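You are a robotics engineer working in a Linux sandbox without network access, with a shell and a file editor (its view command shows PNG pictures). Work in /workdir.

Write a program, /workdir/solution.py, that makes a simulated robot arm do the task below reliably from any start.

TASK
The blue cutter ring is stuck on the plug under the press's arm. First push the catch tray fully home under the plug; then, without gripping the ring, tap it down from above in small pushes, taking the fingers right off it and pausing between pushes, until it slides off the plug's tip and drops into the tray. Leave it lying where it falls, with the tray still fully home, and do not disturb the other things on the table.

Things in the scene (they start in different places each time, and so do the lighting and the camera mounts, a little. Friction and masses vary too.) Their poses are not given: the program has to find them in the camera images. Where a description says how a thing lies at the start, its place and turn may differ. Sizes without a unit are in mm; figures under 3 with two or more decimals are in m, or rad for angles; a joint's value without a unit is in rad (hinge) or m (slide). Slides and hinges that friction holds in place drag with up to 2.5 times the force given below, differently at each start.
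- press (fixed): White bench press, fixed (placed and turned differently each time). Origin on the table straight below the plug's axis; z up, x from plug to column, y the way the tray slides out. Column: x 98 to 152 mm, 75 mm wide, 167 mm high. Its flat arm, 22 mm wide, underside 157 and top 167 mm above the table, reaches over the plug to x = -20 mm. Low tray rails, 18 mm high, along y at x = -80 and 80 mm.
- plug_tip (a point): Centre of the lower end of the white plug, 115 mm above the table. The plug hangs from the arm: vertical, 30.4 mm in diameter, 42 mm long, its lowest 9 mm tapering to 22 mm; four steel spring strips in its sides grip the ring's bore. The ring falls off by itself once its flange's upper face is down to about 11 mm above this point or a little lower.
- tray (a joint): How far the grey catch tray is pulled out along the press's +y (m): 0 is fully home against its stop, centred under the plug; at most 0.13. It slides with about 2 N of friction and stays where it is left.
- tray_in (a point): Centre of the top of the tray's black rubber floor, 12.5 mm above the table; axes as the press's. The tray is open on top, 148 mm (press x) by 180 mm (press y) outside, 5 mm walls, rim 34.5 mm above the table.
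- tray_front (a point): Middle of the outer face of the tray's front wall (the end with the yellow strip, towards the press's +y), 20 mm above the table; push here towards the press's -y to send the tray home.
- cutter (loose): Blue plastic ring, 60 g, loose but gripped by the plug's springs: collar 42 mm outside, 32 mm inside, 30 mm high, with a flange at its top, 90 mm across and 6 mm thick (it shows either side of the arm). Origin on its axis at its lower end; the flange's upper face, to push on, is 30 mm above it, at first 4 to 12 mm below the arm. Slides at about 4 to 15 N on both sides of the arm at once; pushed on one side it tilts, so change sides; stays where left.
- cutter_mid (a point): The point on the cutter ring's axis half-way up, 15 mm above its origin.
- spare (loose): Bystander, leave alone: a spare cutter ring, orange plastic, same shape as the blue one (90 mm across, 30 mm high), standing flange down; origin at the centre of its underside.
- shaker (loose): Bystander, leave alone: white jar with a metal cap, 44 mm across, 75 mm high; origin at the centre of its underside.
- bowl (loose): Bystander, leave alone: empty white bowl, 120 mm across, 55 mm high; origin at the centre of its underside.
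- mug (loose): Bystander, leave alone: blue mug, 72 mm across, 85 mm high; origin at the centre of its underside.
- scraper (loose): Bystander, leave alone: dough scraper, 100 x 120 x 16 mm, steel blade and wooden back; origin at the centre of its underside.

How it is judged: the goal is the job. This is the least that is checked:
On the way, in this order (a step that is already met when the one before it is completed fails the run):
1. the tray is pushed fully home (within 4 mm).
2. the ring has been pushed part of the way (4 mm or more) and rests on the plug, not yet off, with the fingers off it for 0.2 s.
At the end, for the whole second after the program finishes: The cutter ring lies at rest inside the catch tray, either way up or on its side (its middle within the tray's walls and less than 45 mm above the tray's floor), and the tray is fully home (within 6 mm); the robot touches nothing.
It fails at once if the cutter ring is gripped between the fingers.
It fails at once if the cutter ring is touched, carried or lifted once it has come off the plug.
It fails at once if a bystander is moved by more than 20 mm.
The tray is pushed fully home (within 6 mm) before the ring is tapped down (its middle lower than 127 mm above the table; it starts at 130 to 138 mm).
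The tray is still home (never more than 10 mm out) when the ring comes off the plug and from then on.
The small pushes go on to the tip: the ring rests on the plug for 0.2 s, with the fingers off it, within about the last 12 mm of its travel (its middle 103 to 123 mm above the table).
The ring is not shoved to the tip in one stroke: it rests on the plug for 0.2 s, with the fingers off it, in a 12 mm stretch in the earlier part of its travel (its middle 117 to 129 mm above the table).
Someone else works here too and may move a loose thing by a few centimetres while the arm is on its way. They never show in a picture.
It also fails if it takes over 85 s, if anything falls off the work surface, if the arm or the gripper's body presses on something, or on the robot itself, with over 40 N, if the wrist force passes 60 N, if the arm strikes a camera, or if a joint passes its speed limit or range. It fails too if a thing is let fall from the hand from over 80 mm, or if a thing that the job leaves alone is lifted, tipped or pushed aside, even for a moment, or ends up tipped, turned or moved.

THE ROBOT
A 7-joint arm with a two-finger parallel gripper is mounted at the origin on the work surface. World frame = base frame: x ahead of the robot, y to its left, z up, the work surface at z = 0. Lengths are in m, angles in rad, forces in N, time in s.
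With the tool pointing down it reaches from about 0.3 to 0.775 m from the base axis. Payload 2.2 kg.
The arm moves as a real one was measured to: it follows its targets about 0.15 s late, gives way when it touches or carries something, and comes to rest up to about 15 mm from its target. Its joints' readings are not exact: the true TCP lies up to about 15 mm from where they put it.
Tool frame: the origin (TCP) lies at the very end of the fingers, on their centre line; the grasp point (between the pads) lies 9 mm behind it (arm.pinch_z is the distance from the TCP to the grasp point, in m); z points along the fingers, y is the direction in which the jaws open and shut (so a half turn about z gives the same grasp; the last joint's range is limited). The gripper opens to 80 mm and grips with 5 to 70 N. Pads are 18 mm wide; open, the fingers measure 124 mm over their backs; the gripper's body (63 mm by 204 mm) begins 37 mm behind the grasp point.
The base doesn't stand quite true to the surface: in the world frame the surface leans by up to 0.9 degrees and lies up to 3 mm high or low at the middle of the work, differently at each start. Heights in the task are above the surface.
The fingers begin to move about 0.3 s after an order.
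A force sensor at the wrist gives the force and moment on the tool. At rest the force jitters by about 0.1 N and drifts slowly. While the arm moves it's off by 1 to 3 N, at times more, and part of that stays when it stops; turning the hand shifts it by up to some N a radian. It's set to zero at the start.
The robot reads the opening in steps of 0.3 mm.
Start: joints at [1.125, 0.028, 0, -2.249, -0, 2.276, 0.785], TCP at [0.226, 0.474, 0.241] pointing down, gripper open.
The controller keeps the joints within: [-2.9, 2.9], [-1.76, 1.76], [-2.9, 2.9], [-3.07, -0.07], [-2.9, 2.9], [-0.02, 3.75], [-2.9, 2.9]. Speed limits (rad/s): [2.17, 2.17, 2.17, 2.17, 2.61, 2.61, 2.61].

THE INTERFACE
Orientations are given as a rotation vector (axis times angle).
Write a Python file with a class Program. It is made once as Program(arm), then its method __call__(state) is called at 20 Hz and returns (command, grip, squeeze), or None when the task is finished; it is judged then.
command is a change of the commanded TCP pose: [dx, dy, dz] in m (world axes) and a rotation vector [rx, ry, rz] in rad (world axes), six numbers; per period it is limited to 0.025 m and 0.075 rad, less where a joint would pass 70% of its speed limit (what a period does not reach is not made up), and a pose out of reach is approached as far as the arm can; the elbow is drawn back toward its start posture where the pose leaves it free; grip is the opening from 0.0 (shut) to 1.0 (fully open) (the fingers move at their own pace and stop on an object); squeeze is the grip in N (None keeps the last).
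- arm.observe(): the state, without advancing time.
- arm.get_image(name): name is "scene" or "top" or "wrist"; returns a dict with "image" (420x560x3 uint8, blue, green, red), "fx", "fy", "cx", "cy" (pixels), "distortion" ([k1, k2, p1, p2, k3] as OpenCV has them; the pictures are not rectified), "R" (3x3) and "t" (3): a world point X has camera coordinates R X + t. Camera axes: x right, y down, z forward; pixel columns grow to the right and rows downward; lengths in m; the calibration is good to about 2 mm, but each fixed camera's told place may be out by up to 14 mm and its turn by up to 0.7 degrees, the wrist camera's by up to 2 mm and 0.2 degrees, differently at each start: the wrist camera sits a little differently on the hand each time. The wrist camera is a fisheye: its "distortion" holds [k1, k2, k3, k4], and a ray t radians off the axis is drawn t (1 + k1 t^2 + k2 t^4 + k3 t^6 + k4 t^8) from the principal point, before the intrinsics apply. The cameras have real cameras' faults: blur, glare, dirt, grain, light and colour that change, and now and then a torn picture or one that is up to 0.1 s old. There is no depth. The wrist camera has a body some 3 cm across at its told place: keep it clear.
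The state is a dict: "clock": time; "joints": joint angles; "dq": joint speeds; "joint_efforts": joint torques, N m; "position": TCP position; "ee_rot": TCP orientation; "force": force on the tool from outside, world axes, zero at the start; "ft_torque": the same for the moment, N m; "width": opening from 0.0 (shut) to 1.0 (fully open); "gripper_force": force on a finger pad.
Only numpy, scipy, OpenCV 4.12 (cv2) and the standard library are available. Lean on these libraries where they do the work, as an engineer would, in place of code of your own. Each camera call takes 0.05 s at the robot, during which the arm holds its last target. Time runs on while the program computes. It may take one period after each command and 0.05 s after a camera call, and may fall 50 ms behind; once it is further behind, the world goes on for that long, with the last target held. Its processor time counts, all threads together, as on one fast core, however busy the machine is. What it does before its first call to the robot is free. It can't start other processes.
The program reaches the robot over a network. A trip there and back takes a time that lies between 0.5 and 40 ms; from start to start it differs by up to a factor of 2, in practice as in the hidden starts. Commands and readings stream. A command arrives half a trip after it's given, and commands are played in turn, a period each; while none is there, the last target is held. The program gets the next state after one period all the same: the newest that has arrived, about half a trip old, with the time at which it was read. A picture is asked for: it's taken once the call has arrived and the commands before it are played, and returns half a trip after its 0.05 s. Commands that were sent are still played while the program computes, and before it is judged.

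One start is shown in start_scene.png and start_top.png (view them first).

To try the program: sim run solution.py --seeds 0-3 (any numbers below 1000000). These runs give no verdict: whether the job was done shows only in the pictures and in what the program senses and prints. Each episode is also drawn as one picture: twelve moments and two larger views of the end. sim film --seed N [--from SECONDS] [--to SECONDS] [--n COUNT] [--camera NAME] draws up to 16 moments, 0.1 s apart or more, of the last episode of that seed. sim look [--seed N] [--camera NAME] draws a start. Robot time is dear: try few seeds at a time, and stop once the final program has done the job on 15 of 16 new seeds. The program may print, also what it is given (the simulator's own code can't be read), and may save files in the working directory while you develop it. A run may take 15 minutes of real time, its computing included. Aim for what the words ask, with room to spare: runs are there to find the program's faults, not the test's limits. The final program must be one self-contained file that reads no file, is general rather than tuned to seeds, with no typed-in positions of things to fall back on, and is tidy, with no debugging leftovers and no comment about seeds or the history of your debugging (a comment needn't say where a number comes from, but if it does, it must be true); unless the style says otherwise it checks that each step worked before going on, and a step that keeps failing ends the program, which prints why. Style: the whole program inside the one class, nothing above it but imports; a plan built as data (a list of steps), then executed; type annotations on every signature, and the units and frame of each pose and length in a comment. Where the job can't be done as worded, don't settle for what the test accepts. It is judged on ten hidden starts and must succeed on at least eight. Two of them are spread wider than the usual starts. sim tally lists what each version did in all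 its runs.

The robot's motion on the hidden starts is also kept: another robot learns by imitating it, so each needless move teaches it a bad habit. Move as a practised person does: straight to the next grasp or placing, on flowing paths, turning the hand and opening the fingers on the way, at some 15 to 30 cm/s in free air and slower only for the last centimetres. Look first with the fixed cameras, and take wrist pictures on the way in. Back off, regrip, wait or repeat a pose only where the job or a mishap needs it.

View /workdir/start_scene.png

View /workdir/start_top.png

```bash
cd /workdir; ls -la; sim --help; sim run --help; sim look --help; sim film --help; nproc; python3 -V
```

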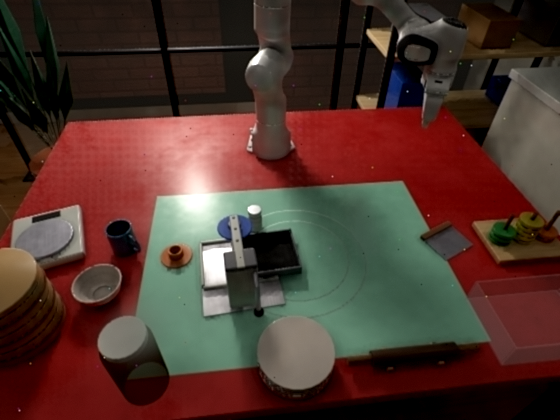

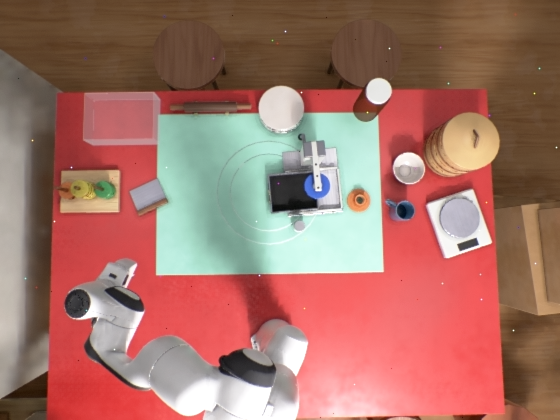

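```text
total 556
drwxr-xr-x  3 agent agent   4096 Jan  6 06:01 .
drwxr-xr-x 23 root  root    4096 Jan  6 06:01 ..
drwxr-xr-x  2 agent agent   4096 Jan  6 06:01 pics
-rw-r--r--  1 agent agent 280736 Jan  1  1970 start_scene.png
-rw-r--r--  1 agent agent 272674 Jan  1  1970 start_top.png
usage: sim [-h] {run,look,film,tally} ...

positional arguments:
  {run,look,film,tally}

options:
  -h, --help            show this help message and exit
usage: sim run [-h] [--seeds SEEDS] [--film] program

positional arguments:
  program

options:
  -h, --help     show this help message and exit
  --seeds SEEDS
  --film
usage: sim look [-h] [--seed SEED] [--camera CAMERA]

options:
  -h, --help       show this help message and exit
  --seed SEED
  --camera CAMERA
usage: sim film [-h] [--seed SEED] [--from START] [--to STOP] [--n N]
                [--camera CAMERA]

options:
  -h, --help       show this help message and exit
  --seed SEED
  --from START
  --to STOP
  --n N
  --camera CAMERA
4
Python 3.13.15
```

```bash
cd /workdir; mkdir -p d; cat > grab.py <<'E'
import numpy as np, pickle, time, os
class Program:
    def __init__(s, arm):
        s.arm=arm
        d={n:arm.get_image(n) for n in ('scene','top','wrist')}
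        d['state']=arm.observe()
        i=len([f for f in os.listdir('d') if f.startswith('g')])
        print(d['state'], [a for a in dir(arm) if a[0]!='_'], arm.pinch_z)
        for n in ('scene','top','wrist'): print(n,{k:v for k,v in d[n].items() if k!='image'})
        pickle.dump(d,open('d/g_%d_%d.pkl'%(time.time()*1000,os.getpid()),'wb'))
    def __call__(s,st): return None
E
sim run grab.py --seeds 0-1; ls d pics; for s in 2 3; do sim look --seed $s --camera top; done
```

```text
seed 0: ran (1.55 s)
  peaks (forces smoothed over 0.04 s; joint_speed as a share of its limit): {'wrist_N': 0.05, 'joint_speed': 0.0}
  printed:
    {'clock': 0.2333, 'joints': array([ 1.12489920e+00,  3.09701818e-02,  9.15635839e-05, -2.24816206e+00,
           -6.79021368e-06,  2.27636628e+00,  7.85394006e-01]), 'dq': array([-0.00028808, -0.00017788,  0.00039989,  0.0003059 , -0.00062614,
           -0.00053403,  0.00094036]), 'joint_efforts': array([-1.72608278e-01, -3.02431653e+01, -2.65342415e-02,  2.11202658e+01,
            4.51630031e-01,  2.40893582e+00, -1.37633528e-02]), 'position': array([0.22634577, 0.47363224, 0.23968631]), 'ee_rot': array([ 2.65630047,  1.67462842, -0.00367167]), 'force': array([-0.05564565, -0.00918023, -0.06185767]), 'ft_torque': array([-0.00056285,  0.00745895, -0.00536087]), 'gripper_force': 0.0, 'width': 1.0017391304347827} ['PlanningError', 'get_image', 'observe', 'pinch_z'] 0.0088
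    scene {'fx': 383.55333333333334, 'fy': 383.55333333333334, 'cx': 279.5, 'cy': 209.5, 'distortion': array([-0.05,  0.06,  0.  ,  0.  ,  0.  ]), 'R': array([[ 0.11508498,  0.99318801,  0.01824911],
           [ 0.69399323, -0.06724468, -0.7168344 ],
           [-0.71072417,  0.09516163, -0.6970046 ]]), 't': array([-0.04378202, -0.24849637,  1.49726333])}
    top {'fx': 379.93375, 'fy': 379.435, 'cx': 279.43, 'cy': 208.17, 'distortion': array([-0.05131,  0.06301, -0.00028,  0.00131, -0.0217 ]), 'R': array([[-0.01303407, -0.99988722, -0.00746008],
           [-0.99529387,  0.01368993, -0.09593074],
           [ 0.09602205,  0.0061746 , -0.99536006]]), 't': array([-0.02147172,  0.49808052,  1.39773601])}
    wrist {'fx': 216.56599999999997, 'fy': 216.65349999999998, 'cx': 279.0905, 'cy': 212.50300000000001, 'distortion': array([-0.02034, -0.0004 , -0.00025, -0.00034]), 'R': array([[ 9.02523058e-01, -4.30641532e-01,  3.28331444e-05],
           [-4.00665429e-01, -8.39672267e-01,  3.66630193e-01],
           [-1.57858619e-01, -3.30905358e-01, -9.30366756e-01]]), 't': array([0.00080617, 0.44169221, 0.53092204])}
seed 1: ran (1.52 s)
  peaks (forces smoothed over 0.04 s; joint_speed as a share of its limit): {'wrist_N': 0.05, 'joint_speed': 0.0}
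  printed:
    {'clock': 0.2167, 'joints': array([ 1.12489318e+00,  3.10043288e-02,  1.32551520e-04, -2.24814837e+00,
           -2.38097353e-06,  2.27636858e+00,  7.85403936e-01]), 'dq': array([ 1.71549219e-04,  3.27683418e-05,  3.20786227e-04,  6.21074152e-04,
           -4.20281665e-05,  4.75854806e-04,  6.97863711e-04]), 'joint_efforts': array([ -0.30466174, -30.05460766,  -0.27356679,  21.29905804,
             0.49819951,   2.43608846,  -0.15125239]), 'position': array([0.22632991, 0.47364301, 0.2396745 ]), 'ee_rot': array([ 2.65627696,  1.67465473, -0.00369961]), 'force': array([0.01323729, 0.07934028, 0.06946393]), 'ft_torque': array([-0.00480506, -0.00263907,  0.00366701]), 'gripper_force': 0.0, 'width': 1.0017391304347827} ['PlanningError', 'get_image', 'observe', 'pinch_z'] 0.0088
    scene {'fx': 383.55333333333334, 'fy': 383.55333333333334, 'cx': 279.5, 'cy': 209.5, 'distortion': array([-0.05,  0.06,  0.  ,  0.  ,  0.  ]), 'R': array([[ 0.14718017,  0.98907348,  0.00846468],
           [ 0.66833328, -0.09313606, -0.73800833],
           [-0.7291561 ,  0.11427742, -0.6747385 ]]), 't': array([-0.06646882, -0.25544961,  1.47739018])}
    top {'fx': 379.93375, 'fy': 379.435, 'cx': 279.43, 'cy': 208.17, 'distortion': array([-0.05131,  0.06301, -0.00028,  0.00131, -0.0217 ]), 'R': array([[-0.01992058, -0.9997723 , -0.00764955],
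           [-0.99550303,  0.02054307, -0.09247537],
           [ 0.09261146,  0.00577299, -0.99568559]]), 't': array([0.00799686, 0.48445914, 1.41379017])}
    wrist {'fx': 216.56599999999997, 'fy': 216.65349999999998, 'cx': 279.0905, 'cy': 212.50300000000001, 'distortion': array([-0.02034, -0.0004 , -0.00025, -0.00034]), 'R': array([[ 9.02539453e-01, -4.30607171e-01,  3.27517851e-05],
           [-4.00631370e-01, -8.39683205e-01,  3.66642362e-01],
           [-1.57851329e-01, -3.30922318e-01, -9.30361960e-01]]), 't': array([0.00080478, 0.44168974, 0.53092151])}
2 run
d:
g_1799215343192_832.pkl
g_1799215343704_831.pkl

pics:
picture: /workdir/pics/look_1.png
picture: /workdir/pics/look_2.png
```

```bash
cd /workdir; sim run grab.py --seeds 2-11 | grep ^seed; ls d pics; cat > mont.py <<'E'
import pickle,glob,cv2,numpy as np
fs=sorted(glob.glob('d/g_*'))
D=[pickle.load(open(f,'rb')) for f in fs]
for n,(x0,y0,w,h) in (('top',(150,80,260,200)),('scene',(140,140,300,220))):
    ims=[cv2.resize(d[n]['image'][y0:y0+h,x0:x0+w],None,fx=1.8,fy=1.8,interpolation=cv2.INTER_CUBIC) for d in D]
    cv2.imwrite(f'pics/m_{n}.png',np.vstack([np.hstack(ims[i:i+4]) for i in range(0,12,4)]))
cv2.imwrite('pics/m_w.png',np.hstack([d['wrist']['image'] for d in D[:3]]))
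E
python3 mont.py
```

View /workdir/pics/m_top.png

View /workdir/pics/m_scene.png

View /workdir/pics/m_w.png

```text
seed 2: ran (1.53 s)
seed 3: ran (1.63 s, 0.07 s of it while the program computed)
seed 4: ran (1.63 s, 0.1 s of it while the program computed)
seed 5: ran (1.54 s)
seed 6: ran (1.63 s, 0.07 s of it while the program computed)
seed 7: ran (1.63 s, 0.07 s of it while the program computed)
seed 8: ran (1.55 s)
seed 9: ran (1.57 s)
seed 10: ran (1.57 s)
seed 11: ran (1.57 s)
d:
g_1799215343192_832.pkl
g_1799215343704_831.pkl
g_1799215384062_1334.pkl
g_1799215385304_1331.pkl
g_1799215394278_1335.pkl
g_1799215402068_1336.pkl
g_1799215414860_1729.pkl
g_1799215415066_1760.pkl
g_1799215421143_1991.pkl
g_1799215422783_2071.pkl
g_1799215428037_2437.pkl
g_1799215428169_2433.pkl

pics:
look_1.png
look_2.png
```

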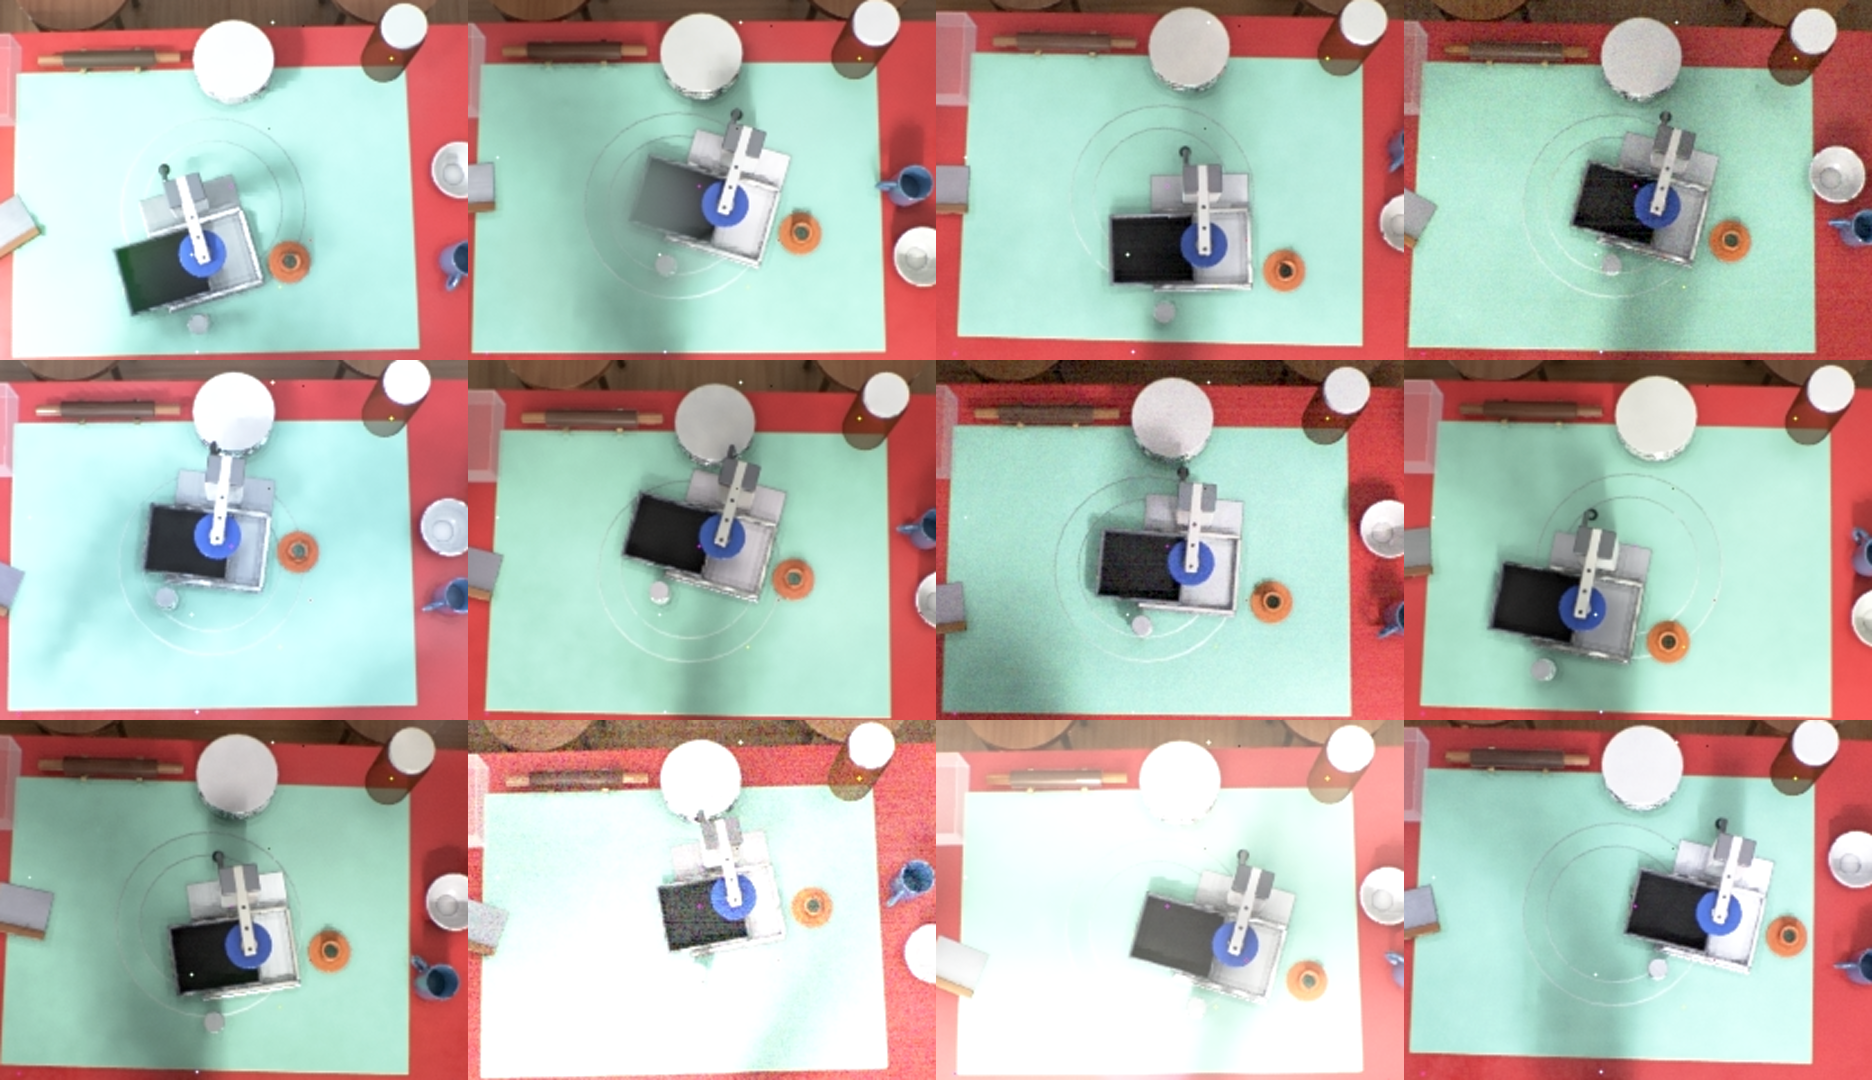

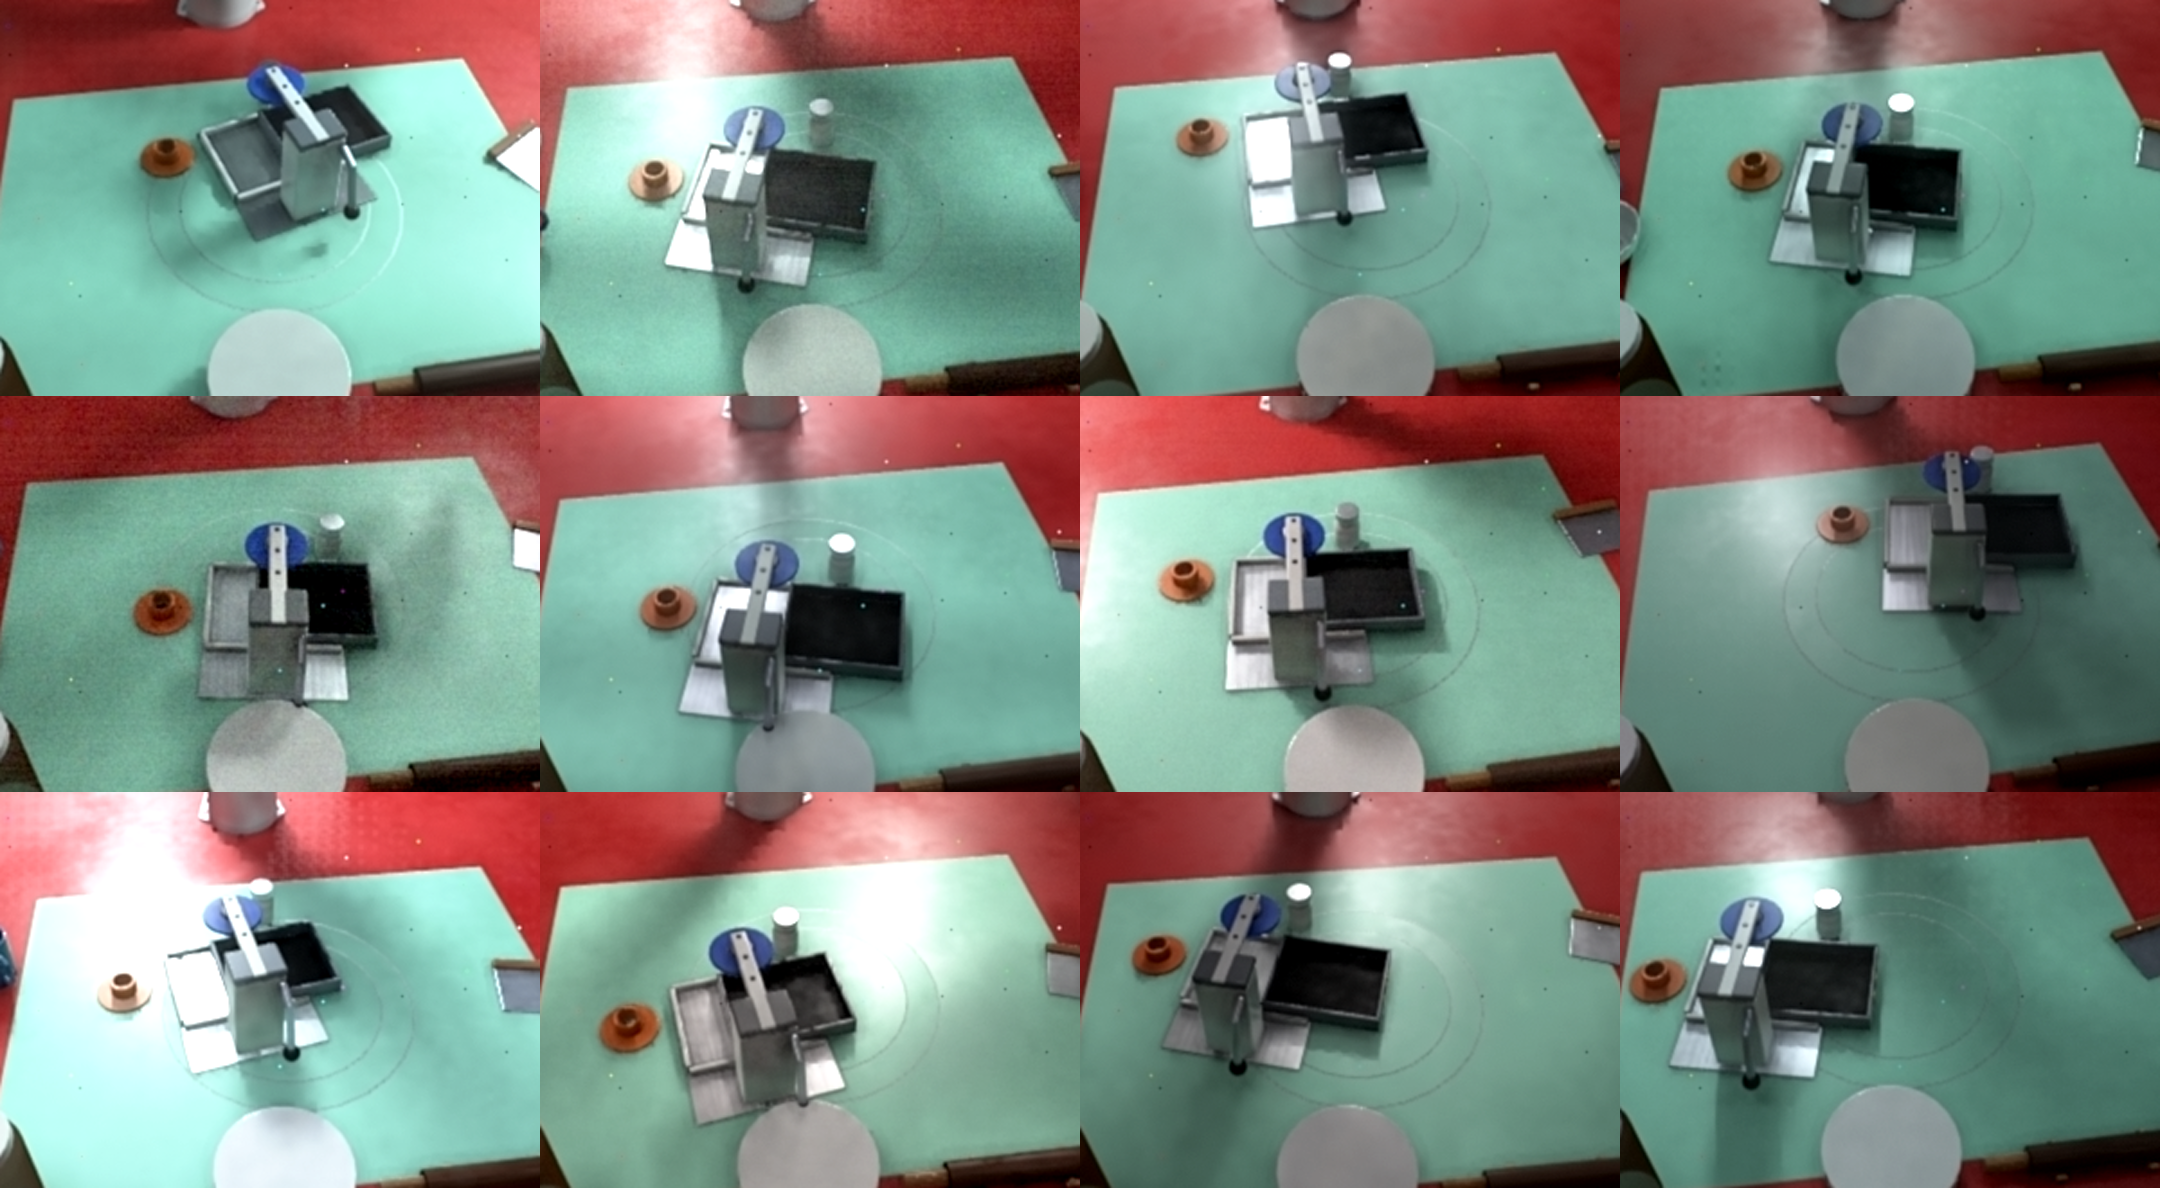

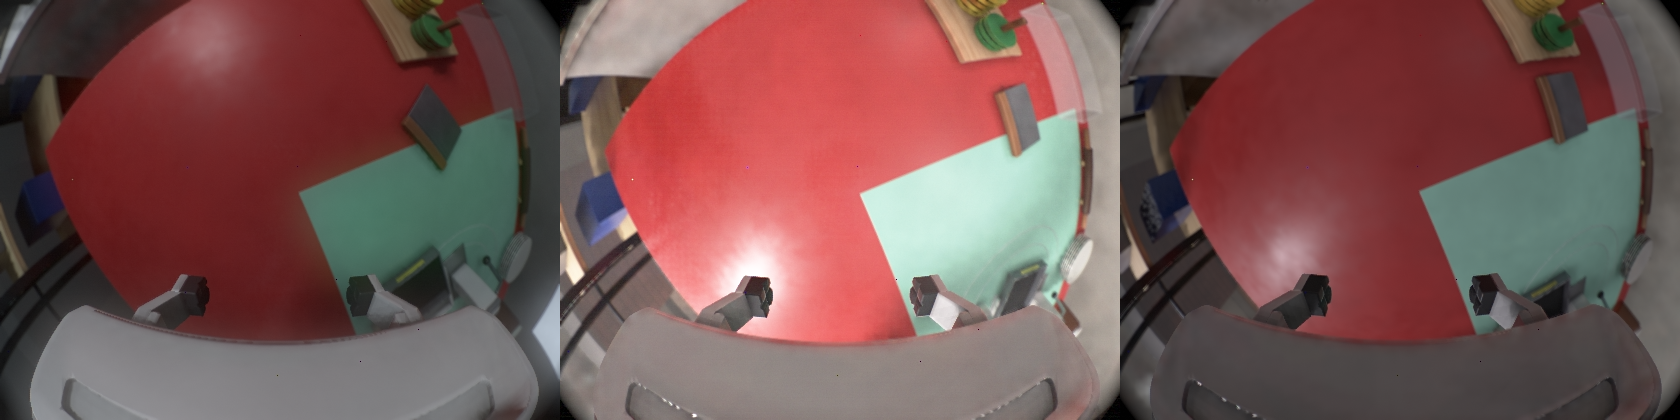

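```bash
cd /workdir; cat > co.py <<'E'
import pickle,glob,cv2,numpy as np,time
from scipy.spatial.transform import Rotation as Rot
from scipy.optimize import minimize
def project(v,P,fish=False):
    c=P@v['R'].T+v['t']; k=v['distortion']
    if fish:
        r=np.hypot(c[...,0],c[...,1]); t=np.arctan2(r,c[...,2])
        n=c[...,:2]*(t*np.polyval([*k[::-1],1],t*t)/r)[...,None]
    else:
        n=c[...,:2]/c[...,2:]; r2=(n*n).sum(-1,keepdims=True)
        n=n*(1+k[0]*r2+k[1]*r2**2+k[4]*r2**3)
    return n*[v['fx'],v['fy']]+[v['cx'],v['cy']]
def samp(im,uv):
    uv=uv.astype(np.float32); sh=uv.shape[:-1]
    return cv2.remap(im,uv.reshape(-1,sh[-1],2),None,cv2.INTER_LINEAR).reshape(sh+im.shape[2:])
def blue(im):
    b,g,r=cv2.split(cv2.GaussianBlur(im.astype(np.float32),(0,0),.7))
    return (b-np.maximum(g,r))/(b+30)
def coarse(v):
    B=np.clip(blue(v['image']),0,.3)
    xs=np.arange(.25,.85,.003); ys=np.arange(-.45,.45,.003)
    G=np.stack(np.meshgrid(xs,ys,[.149],indexing='ij'),-1)[:,:,0]
    O=samp(B,project(v,G))
    g=np.arange(-21,22)*.003; X,Y=np.meshgrid(g,g,indexing='ij')
    res=[]
    for a in np.radians(np.arange(-180,180,15)):
        u=X*np.cos(a)+Y*np.sin(a); w=-X*np.sin(a)+Y*np.cos(a)
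        T=((np.hypot(X,Y)<.045)&~((abs(w)<.011)&(u>-.02))).astype(np.float32)
        m=cv2.matchTemplate(O+np.float32(.02)*np.random.randn(*O.shape).astype(np.float32),T,cv2.TM_CCOEFF_NORMED)
        i,j=np.unravel_index(m.argmax(),m.shape); res.append((m[i,j],xs[i+21],ys[j+21],a))
    return max(res)
if __name__=='__main__':
  for f in sorted(glob.glob('d/g_*')):
    d=pickle.load(open(f,'rb')); t=time.time()
    print(np.round(coarse(d['top']),3),np.round(coarse(d['scene']),3),time.time()-t)
  v=d['wrist'];s=d['state'];R=Rot.from_rotvec(s['ee_rot']).as_matrix()
  print(R.T@(-v['R'].T@v['t']-s['position']), v['R']@R)
E
python3 co.py
```

```text
[0.86  0.43  0.06  0.262] [0.805 0.457 0.036 0.524] 0.17626261711120605
[ 0.88   0.538 -0.072 -0.262] [ 0.795  0.511 -0.075 -0.524] 0.16562747955322266
[ 0.861  0.436 -0.075  0.   ] [ 0.758  0.451 -0.066 -3.142] 0.18369793891906738
[ 0.828  0.541 -0.06  -0.262] [ 0.787  0.541 -0.057 -0.262] 0.19307470321655273
[ 0.807  0.574  0.006 -0.262] [ 0.843  0.586 -0.003  0.   ] 0.19082093238830566
[ 0.868  0.586 -0.045 -0.262] [ 0.839  0.577 -0.048 -0.262] 0.1927642822265625
[ 0.843  0.541 -0.072  0.   ] [ 0.855  0.55  -0.069  0.   ] 0.15734362602233887
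[ 0.855  0.442  0.099 -0.262] [0.81  0.439 0.108 2.88 ] 0.13730978965759277
[ 0.856  0.493 -0.063  0.   ] [ 0.799  0.52  -0.06   0.262] 0.1558239459991455
[ 0.859  0.601 -0.081  0.   ] [ 0.855  0.586 -0.081  0.262] 0.14374542236328125
[ 0.887  0.478 -0.132 -0.262] [ 0.802  0.499 -0.144 -0.524] 0.1434769630432129
[ 0.83   0.538 -0.183 -0.262] [ 0.834  0.547 -0.177 -0.262] 0.13628149032592773
[ 0.08039225 -0.00117698 -0.0925535 ] [[ 6.01339597e-04  9.99999818e-01 -4.05969607e-05]
 [-9.31379072e-01  5.45295873e-04 -3.64050445e-01]
 [-3.64050357e-01  2.56729108e-04  9.31379231e-01]]
```

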